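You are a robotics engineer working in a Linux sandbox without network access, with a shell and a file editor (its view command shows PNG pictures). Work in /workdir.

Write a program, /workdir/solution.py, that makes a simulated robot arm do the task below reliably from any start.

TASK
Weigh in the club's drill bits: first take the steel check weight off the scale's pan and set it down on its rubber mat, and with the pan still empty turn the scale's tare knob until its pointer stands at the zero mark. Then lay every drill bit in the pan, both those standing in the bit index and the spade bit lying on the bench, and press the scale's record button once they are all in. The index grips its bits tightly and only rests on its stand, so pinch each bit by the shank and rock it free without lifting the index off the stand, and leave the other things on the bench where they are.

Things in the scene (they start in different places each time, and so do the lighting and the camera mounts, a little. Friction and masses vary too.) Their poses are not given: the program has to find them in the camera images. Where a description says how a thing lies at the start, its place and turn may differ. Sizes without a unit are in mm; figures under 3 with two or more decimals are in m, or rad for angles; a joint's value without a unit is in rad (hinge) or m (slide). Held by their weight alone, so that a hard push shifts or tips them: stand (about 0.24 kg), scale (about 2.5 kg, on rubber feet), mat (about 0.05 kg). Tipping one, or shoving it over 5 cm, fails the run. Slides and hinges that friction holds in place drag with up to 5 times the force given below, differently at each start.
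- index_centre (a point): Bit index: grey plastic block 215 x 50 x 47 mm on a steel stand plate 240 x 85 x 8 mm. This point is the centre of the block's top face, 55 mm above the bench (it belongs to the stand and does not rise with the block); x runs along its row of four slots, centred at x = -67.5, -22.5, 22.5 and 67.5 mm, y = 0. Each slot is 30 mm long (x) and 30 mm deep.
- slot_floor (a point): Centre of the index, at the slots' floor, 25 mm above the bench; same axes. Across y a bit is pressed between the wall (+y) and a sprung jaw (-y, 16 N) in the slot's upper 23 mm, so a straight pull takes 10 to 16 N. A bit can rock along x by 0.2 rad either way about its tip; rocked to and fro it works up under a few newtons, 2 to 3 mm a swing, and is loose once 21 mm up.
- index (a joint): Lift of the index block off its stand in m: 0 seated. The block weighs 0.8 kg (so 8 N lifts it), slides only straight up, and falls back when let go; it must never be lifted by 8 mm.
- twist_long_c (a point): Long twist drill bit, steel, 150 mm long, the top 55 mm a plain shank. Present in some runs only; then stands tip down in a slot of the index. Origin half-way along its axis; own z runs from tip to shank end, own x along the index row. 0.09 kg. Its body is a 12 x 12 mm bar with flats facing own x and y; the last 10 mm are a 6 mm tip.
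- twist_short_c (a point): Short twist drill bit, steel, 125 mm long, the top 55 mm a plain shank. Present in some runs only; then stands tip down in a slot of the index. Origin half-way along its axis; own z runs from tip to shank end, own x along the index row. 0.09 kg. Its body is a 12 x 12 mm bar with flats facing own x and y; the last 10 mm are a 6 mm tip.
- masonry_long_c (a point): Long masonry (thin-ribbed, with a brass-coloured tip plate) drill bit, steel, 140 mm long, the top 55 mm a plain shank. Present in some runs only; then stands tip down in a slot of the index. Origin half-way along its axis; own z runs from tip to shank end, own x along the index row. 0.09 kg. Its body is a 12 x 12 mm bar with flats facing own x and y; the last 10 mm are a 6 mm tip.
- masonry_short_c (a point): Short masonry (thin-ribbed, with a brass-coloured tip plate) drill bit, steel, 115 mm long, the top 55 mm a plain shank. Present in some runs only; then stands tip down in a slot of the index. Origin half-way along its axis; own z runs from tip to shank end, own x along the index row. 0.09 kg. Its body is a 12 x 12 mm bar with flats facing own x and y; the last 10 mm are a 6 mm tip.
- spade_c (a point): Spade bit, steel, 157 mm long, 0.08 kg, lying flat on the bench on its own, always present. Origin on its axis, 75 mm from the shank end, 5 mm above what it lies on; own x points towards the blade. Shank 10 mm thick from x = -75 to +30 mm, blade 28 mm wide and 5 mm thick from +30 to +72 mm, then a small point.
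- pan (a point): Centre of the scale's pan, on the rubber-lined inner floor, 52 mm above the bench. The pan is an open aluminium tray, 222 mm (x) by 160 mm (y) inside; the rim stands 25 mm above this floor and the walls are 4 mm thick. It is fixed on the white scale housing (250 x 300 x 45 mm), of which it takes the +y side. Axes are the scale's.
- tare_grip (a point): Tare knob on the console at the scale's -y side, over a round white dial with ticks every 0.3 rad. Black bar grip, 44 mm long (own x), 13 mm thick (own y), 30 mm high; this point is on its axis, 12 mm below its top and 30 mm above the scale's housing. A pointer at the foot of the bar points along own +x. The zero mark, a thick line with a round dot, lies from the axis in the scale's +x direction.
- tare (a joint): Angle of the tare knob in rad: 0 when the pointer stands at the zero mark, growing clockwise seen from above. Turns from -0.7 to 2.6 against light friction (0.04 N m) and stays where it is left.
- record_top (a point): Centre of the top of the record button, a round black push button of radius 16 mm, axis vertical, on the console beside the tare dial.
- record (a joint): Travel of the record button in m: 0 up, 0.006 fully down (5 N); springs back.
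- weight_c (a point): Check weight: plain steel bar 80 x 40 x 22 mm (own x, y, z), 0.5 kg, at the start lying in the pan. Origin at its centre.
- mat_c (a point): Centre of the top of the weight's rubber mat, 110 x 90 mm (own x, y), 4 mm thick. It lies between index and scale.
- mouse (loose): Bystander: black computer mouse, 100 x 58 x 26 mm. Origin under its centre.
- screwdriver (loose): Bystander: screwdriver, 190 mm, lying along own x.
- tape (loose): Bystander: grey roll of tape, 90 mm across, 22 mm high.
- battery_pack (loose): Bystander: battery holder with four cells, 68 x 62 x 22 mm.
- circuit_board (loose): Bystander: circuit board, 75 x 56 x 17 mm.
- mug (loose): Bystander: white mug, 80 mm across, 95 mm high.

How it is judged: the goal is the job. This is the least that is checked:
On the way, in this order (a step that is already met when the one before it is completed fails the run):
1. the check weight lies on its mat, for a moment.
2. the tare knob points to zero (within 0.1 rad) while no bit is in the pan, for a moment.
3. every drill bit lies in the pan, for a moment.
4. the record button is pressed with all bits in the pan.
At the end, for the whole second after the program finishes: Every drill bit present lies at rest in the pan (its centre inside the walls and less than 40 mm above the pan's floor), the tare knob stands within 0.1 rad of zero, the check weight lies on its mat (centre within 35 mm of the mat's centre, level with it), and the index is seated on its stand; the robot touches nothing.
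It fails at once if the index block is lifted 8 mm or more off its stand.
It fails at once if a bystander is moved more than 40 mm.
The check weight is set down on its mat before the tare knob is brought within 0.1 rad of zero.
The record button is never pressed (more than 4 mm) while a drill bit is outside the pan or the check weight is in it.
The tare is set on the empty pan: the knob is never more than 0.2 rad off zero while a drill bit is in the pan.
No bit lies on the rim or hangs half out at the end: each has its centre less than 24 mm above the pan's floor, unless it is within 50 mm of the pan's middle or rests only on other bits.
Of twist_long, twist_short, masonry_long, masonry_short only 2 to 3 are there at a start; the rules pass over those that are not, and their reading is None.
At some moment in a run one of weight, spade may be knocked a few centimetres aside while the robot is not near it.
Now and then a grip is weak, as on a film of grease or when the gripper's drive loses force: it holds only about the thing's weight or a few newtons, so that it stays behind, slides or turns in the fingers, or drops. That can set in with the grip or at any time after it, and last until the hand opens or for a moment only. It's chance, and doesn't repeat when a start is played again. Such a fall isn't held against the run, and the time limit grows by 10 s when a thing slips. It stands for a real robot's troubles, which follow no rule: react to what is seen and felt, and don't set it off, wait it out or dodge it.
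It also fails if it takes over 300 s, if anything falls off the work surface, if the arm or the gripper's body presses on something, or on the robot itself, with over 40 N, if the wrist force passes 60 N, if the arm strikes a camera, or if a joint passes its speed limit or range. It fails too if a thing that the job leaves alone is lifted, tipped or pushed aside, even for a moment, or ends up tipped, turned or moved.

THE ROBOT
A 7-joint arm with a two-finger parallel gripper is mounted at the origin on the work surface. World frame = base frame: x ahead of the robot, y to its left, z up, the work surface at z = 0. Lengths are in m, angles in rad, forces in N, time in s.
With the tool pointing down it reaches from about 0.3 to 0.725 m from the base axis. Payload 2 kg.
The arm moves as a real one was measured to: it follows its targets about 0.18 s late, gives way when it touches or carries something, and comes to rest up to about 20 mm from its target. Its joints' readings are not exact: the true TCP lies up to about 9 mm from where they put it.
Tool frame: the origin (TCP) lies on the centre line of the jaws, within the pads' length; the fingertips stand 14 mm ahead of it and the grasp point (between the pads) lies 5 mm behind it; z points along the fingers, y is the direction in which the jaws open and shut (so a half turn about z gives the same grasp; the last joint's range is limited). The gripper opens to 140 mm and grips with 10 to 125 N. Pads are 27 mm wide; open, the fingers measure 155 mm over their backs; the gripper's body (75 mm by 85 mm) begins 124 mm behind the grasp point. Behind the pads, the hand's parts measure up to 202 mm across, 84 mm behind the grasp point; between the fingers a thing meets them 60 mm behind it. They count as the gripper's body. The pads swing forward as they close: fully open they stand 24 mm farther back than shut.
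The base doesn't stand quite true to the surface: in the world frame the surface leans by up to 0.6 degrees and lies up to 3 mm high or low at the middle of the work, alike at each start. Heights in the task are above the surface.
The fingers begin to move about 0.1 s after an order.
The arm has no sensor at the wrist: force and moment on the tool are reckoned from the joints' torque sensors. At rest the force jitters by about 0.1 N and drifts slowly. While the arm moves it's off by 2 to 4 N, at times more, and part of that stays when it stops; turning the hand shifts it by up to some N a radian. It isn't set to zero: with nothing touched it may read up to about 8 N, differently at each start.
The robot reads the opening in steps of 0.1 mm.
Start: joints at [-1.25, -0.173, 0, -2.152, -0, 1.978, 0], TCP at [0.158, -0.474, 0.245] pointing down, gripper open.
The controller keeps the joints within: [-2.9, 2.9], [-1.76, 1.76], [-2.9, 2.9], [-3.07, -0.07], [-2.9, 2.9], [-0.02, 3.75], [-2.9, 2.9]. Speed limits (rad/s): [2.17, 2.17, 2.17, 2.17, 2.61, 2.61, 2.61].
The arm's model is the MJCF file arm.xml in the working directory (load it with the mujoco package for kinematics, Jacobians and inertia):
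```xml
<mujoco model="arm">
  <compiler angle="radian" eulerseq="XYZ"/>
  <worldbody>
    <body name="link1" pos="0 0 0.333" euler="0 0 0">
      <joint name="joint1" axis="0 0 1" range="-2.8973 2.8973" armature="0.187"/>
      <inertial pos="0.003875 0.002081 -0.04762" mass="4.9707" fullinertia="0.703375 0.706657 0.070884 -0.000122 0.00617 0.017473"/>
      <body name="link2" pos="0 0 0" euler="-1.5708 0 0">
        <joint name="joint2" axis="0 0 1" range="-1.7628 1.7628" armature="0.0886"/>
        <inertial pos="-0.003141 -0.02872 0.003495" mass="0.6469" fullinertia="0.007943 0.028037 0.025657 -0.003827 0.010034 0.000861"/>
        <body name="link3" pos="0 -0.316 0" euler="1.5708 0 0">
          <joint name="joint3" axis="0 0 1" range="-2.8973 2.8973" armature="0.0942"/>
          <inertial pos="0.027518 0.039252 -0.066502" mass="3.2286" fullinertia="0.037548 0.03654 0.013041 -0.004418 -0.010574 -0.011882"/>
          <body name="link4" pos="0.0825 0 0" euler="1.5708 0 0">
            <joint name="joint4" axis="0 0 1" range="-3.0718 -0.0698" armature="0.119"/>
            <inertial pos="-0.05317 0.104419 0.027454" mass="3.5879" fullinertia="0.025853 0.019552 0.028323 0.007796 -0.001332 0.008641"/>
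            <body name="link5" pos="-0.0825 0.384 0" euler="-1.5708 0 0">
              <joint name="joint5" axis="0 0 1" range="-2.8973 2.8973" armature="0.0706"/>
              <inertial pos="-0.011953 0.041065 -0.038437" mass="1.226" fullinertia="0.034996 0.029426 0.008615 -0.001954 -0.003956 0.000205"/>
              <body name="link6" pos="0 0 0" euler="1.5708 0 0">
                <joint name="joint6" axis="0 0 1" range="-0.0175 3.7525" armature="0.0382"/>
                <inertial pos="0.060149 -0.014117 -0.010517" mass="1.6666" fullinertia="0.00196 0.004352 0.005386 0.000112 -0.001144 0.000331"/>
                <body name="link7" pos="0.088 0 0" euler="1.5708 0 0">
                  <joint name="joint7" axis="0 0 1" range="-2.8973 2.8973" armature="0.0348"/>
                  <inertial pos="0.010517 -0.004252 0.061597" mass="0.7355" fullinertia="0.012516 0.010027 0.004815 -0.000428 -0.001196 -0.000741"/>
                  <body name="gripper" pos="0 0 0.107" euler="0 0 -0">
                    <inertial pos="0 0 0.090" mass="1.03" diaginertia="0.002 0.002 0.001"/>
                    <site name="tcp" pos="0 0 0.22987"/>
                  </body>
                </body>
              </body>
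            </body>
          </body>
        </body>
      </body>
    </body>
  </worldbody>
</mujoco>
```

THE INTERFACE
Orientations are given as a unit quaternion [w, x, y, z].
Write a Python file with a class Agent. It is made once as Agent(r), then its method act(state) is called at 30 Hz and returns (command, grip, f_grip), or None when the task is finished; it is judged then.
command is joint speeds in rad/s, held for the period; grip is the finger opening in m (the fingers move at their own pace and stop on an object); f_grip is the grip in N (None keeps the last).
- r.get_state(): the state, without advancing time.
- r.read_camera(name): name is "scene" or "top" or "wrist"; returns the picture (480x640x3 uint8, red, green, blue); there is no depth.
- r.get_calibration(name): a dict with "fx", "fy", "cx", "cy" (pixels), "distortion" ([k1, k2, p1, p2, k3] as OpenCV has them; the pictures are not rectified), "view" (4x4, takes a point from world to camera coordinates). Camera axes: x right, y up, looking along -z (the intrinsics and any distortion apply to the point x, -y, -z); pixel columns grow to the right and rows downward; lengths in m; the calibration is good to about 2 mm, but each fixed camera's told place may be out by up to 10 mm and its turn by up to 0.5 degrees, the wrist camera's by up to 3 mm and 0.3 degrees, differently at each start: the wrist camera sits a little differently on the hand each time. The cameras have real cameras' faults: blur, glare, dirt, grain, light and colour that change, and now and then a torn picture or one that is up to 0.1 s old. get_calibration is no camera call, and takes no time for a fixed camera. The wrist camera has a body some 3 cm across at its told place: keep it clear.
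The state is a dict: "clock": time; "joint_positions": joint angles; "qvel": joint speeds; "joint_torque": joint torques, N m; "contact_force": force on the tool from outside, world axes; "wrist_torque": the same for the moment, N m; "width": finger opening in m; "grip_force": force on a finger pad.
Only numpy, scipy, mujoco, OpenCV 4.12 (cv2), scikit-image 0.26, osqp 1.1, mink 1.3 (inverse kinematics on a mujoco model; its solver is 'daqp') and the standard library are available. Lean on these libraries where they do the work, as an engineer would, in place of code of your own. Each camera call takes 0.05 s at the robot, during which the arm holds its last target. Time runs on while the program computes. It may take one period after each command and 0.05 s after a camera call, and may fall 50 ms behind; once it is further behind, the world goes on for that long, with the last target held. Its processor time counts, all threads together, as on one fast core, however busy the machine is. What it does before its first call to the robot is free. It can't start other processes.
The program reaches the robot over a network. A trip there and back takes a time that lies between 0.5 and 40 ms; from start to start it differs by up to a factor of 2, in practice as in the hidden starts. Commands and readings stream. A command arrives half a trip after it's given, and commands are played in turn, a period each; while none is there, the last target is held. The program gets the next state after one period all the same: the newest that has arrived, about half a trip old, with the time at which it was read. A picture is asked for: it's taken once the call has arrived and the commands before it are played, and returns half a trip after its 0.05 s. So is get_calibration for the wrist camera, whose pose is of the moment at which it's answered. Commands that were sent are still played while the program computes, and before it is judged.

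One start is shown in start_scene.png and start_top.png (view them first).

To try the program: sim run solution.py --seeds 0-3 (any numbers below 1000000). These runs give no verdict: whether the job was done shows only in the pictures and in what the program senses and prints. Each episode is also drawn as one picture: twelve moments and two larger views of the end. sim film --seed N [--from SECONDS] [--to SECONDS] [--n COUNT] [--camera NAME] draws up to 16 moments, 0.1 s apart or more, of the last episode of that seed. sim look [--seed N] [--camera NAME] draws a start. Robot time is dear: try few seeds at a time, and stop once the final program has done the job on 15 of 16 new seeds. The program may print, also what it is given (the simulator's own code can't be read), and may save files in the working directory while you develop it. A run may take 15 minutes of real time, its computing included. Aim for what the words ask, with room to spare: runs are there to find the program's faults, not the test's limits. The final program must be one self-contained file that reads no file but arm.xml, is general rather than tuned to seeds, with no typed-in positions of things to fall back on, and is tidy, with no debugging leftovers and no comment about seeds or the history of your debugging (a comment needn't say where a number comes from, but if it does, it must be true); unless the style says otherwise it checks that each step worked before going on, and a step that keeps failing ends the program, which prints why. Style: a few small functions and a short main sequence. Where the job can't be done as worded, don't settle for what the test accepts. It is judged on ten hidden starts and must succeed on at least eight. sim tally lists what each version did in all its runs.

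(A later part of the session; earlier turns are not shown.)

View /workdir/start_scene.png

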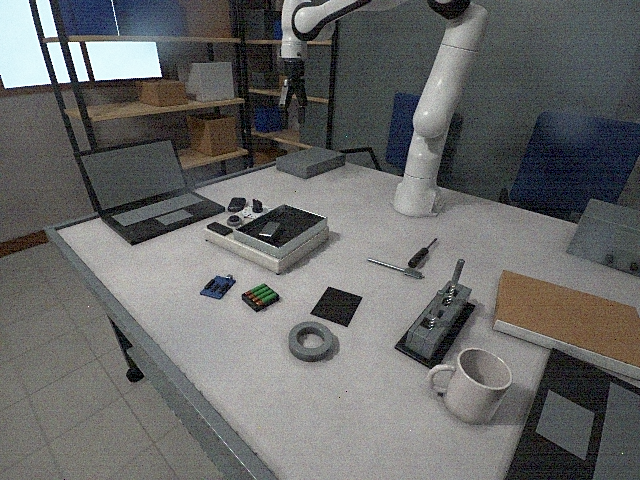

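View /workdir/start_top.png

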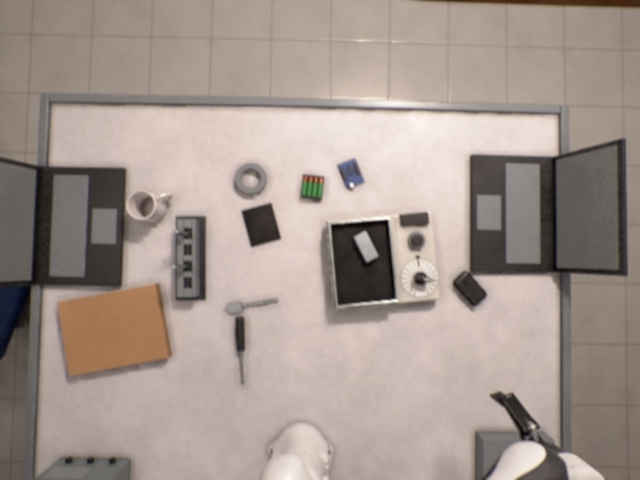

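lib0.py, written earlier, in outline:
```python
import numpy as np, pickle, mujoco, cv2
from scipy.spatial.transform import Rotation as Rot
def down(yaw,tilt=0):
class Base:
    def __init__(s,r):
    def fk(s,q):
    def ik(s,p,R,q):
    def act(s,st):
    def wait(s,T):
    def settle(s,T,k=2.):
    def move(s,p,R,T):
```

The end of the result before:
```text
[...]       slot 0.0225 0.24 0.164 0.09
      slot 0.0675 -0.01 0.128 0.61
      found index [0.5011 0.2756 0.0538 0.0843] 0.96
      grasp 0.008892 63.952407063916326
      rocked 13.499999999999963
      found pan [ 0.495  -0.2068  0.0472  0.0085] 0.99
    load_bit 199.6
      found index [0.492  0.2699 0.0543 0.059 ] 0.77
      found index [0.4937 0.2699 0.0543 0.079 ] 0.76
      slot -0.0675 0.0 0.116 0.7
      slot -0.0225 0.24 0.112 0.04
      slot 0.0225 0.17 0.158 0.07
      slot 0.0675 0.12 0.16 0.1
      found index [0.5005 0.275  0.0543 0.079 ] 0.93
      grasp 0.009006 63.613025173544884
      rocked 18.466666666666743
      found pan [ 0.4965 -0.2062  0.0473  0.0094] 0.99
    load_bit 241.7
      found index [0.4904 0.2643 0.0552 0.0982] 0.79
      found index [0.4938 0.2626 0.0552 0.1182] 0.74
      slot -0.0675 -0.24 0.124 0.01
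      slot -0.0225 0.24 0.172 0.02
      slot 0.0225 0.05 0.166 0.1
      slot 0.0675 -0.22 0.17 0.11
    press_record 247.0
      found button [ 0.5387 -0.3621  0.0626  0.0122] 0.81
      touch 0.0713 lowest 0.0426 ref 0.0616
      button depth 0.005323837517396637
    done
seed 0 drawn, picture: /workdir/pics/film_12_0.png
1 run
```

View /workdir/pics/film_12_0.png

```bash
cd /workdir; cat > pl.py <<'E'
import sys,pickle,numpy as np,cv2
from lib0 import Base
b=Base(None)
D=pickle.load(open(f'd/run{sys.argv[1]}.pk','rb'));out=[]
for rng in sys.argv[2:]:
    t0,t1=map(float,rng.split('-'));L=[l for l in D['log'] if t0<=l['clock']<=t1]
    t=np.array([l['clock'] for l in L]);F=np.array([l['contact_force'] for l in L]);P=np.array([l['pos'] for l in L]);fk=[b.fk(l['joint_positions']) for l in L];Q=np.array([f[0] for f in fk])
    Pd=np.vstack([P[:1]]*3+[P[:-3]])
    tilt=np.array([np.arcsin(f[1][:2,2]@[np.cos(l['yaw']),np.sin(l['yaw'])]) for f,l in zip(fk,L)])
    rows=[('F-F0',F-F[:5].mean(0)),('err mm',(Q-Pd)*1e3),('z ref, z',np.c_[P[:,2],Q[:,2]]*1e3),('tilt',np.c_[[l['tilt'] for l in L],tilt]),('width mm, grip/5',np.array([[min(l['width']*1e3,45),l['grip_force']/5] for l in L]))]
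    im=np.full((len(rows)*190,900,3),255,'u1')
    for k,(n,Y) in enumerate(rows):
        lo,hi=Y.min(),Y.max()+1e-6;f=lambda y:k*190+180-(y-lo)/(hi-lo)*160
        for y in np.linspace(lo,hi,5): cv2.line(im,(50,int(f(y))),(900,int(f(y))),(220,)*3);cv2.putText(im,f'{y:.4g}'[:6],(0,int(f(y))),0,.4,(0,0,0))
        for j in range(Y.shape[1]): cv2.polylines(im,[np.int32(np.c_[50+(t-t0)/(t1-t0)*850,f(Y[:,j])])],False,[(0,0,255),(0,160,0),(255,0,0)][j],1,cv2.LINE_AA)
        cv2.putText(im,n,(60,k*190+14),0,.5,(0,0,0))
    for x in range(int(t0)+1,int(t1)+1,2): cv2.putText(im,str(x),(int(40+(x-t0)/(t1-t0)*850),945),0,.4,(0,0,0))
    out.append(im)
cv2.imwrite('d/m.png',np.vstack([np.hstack(out[i:i+2]) for i in range(0,len(out),2)]) if len(out)>1 else out[0])
E
python pl.py 0 116-128 135-162 172-199 208-241
```

View /workdir/d/m.png

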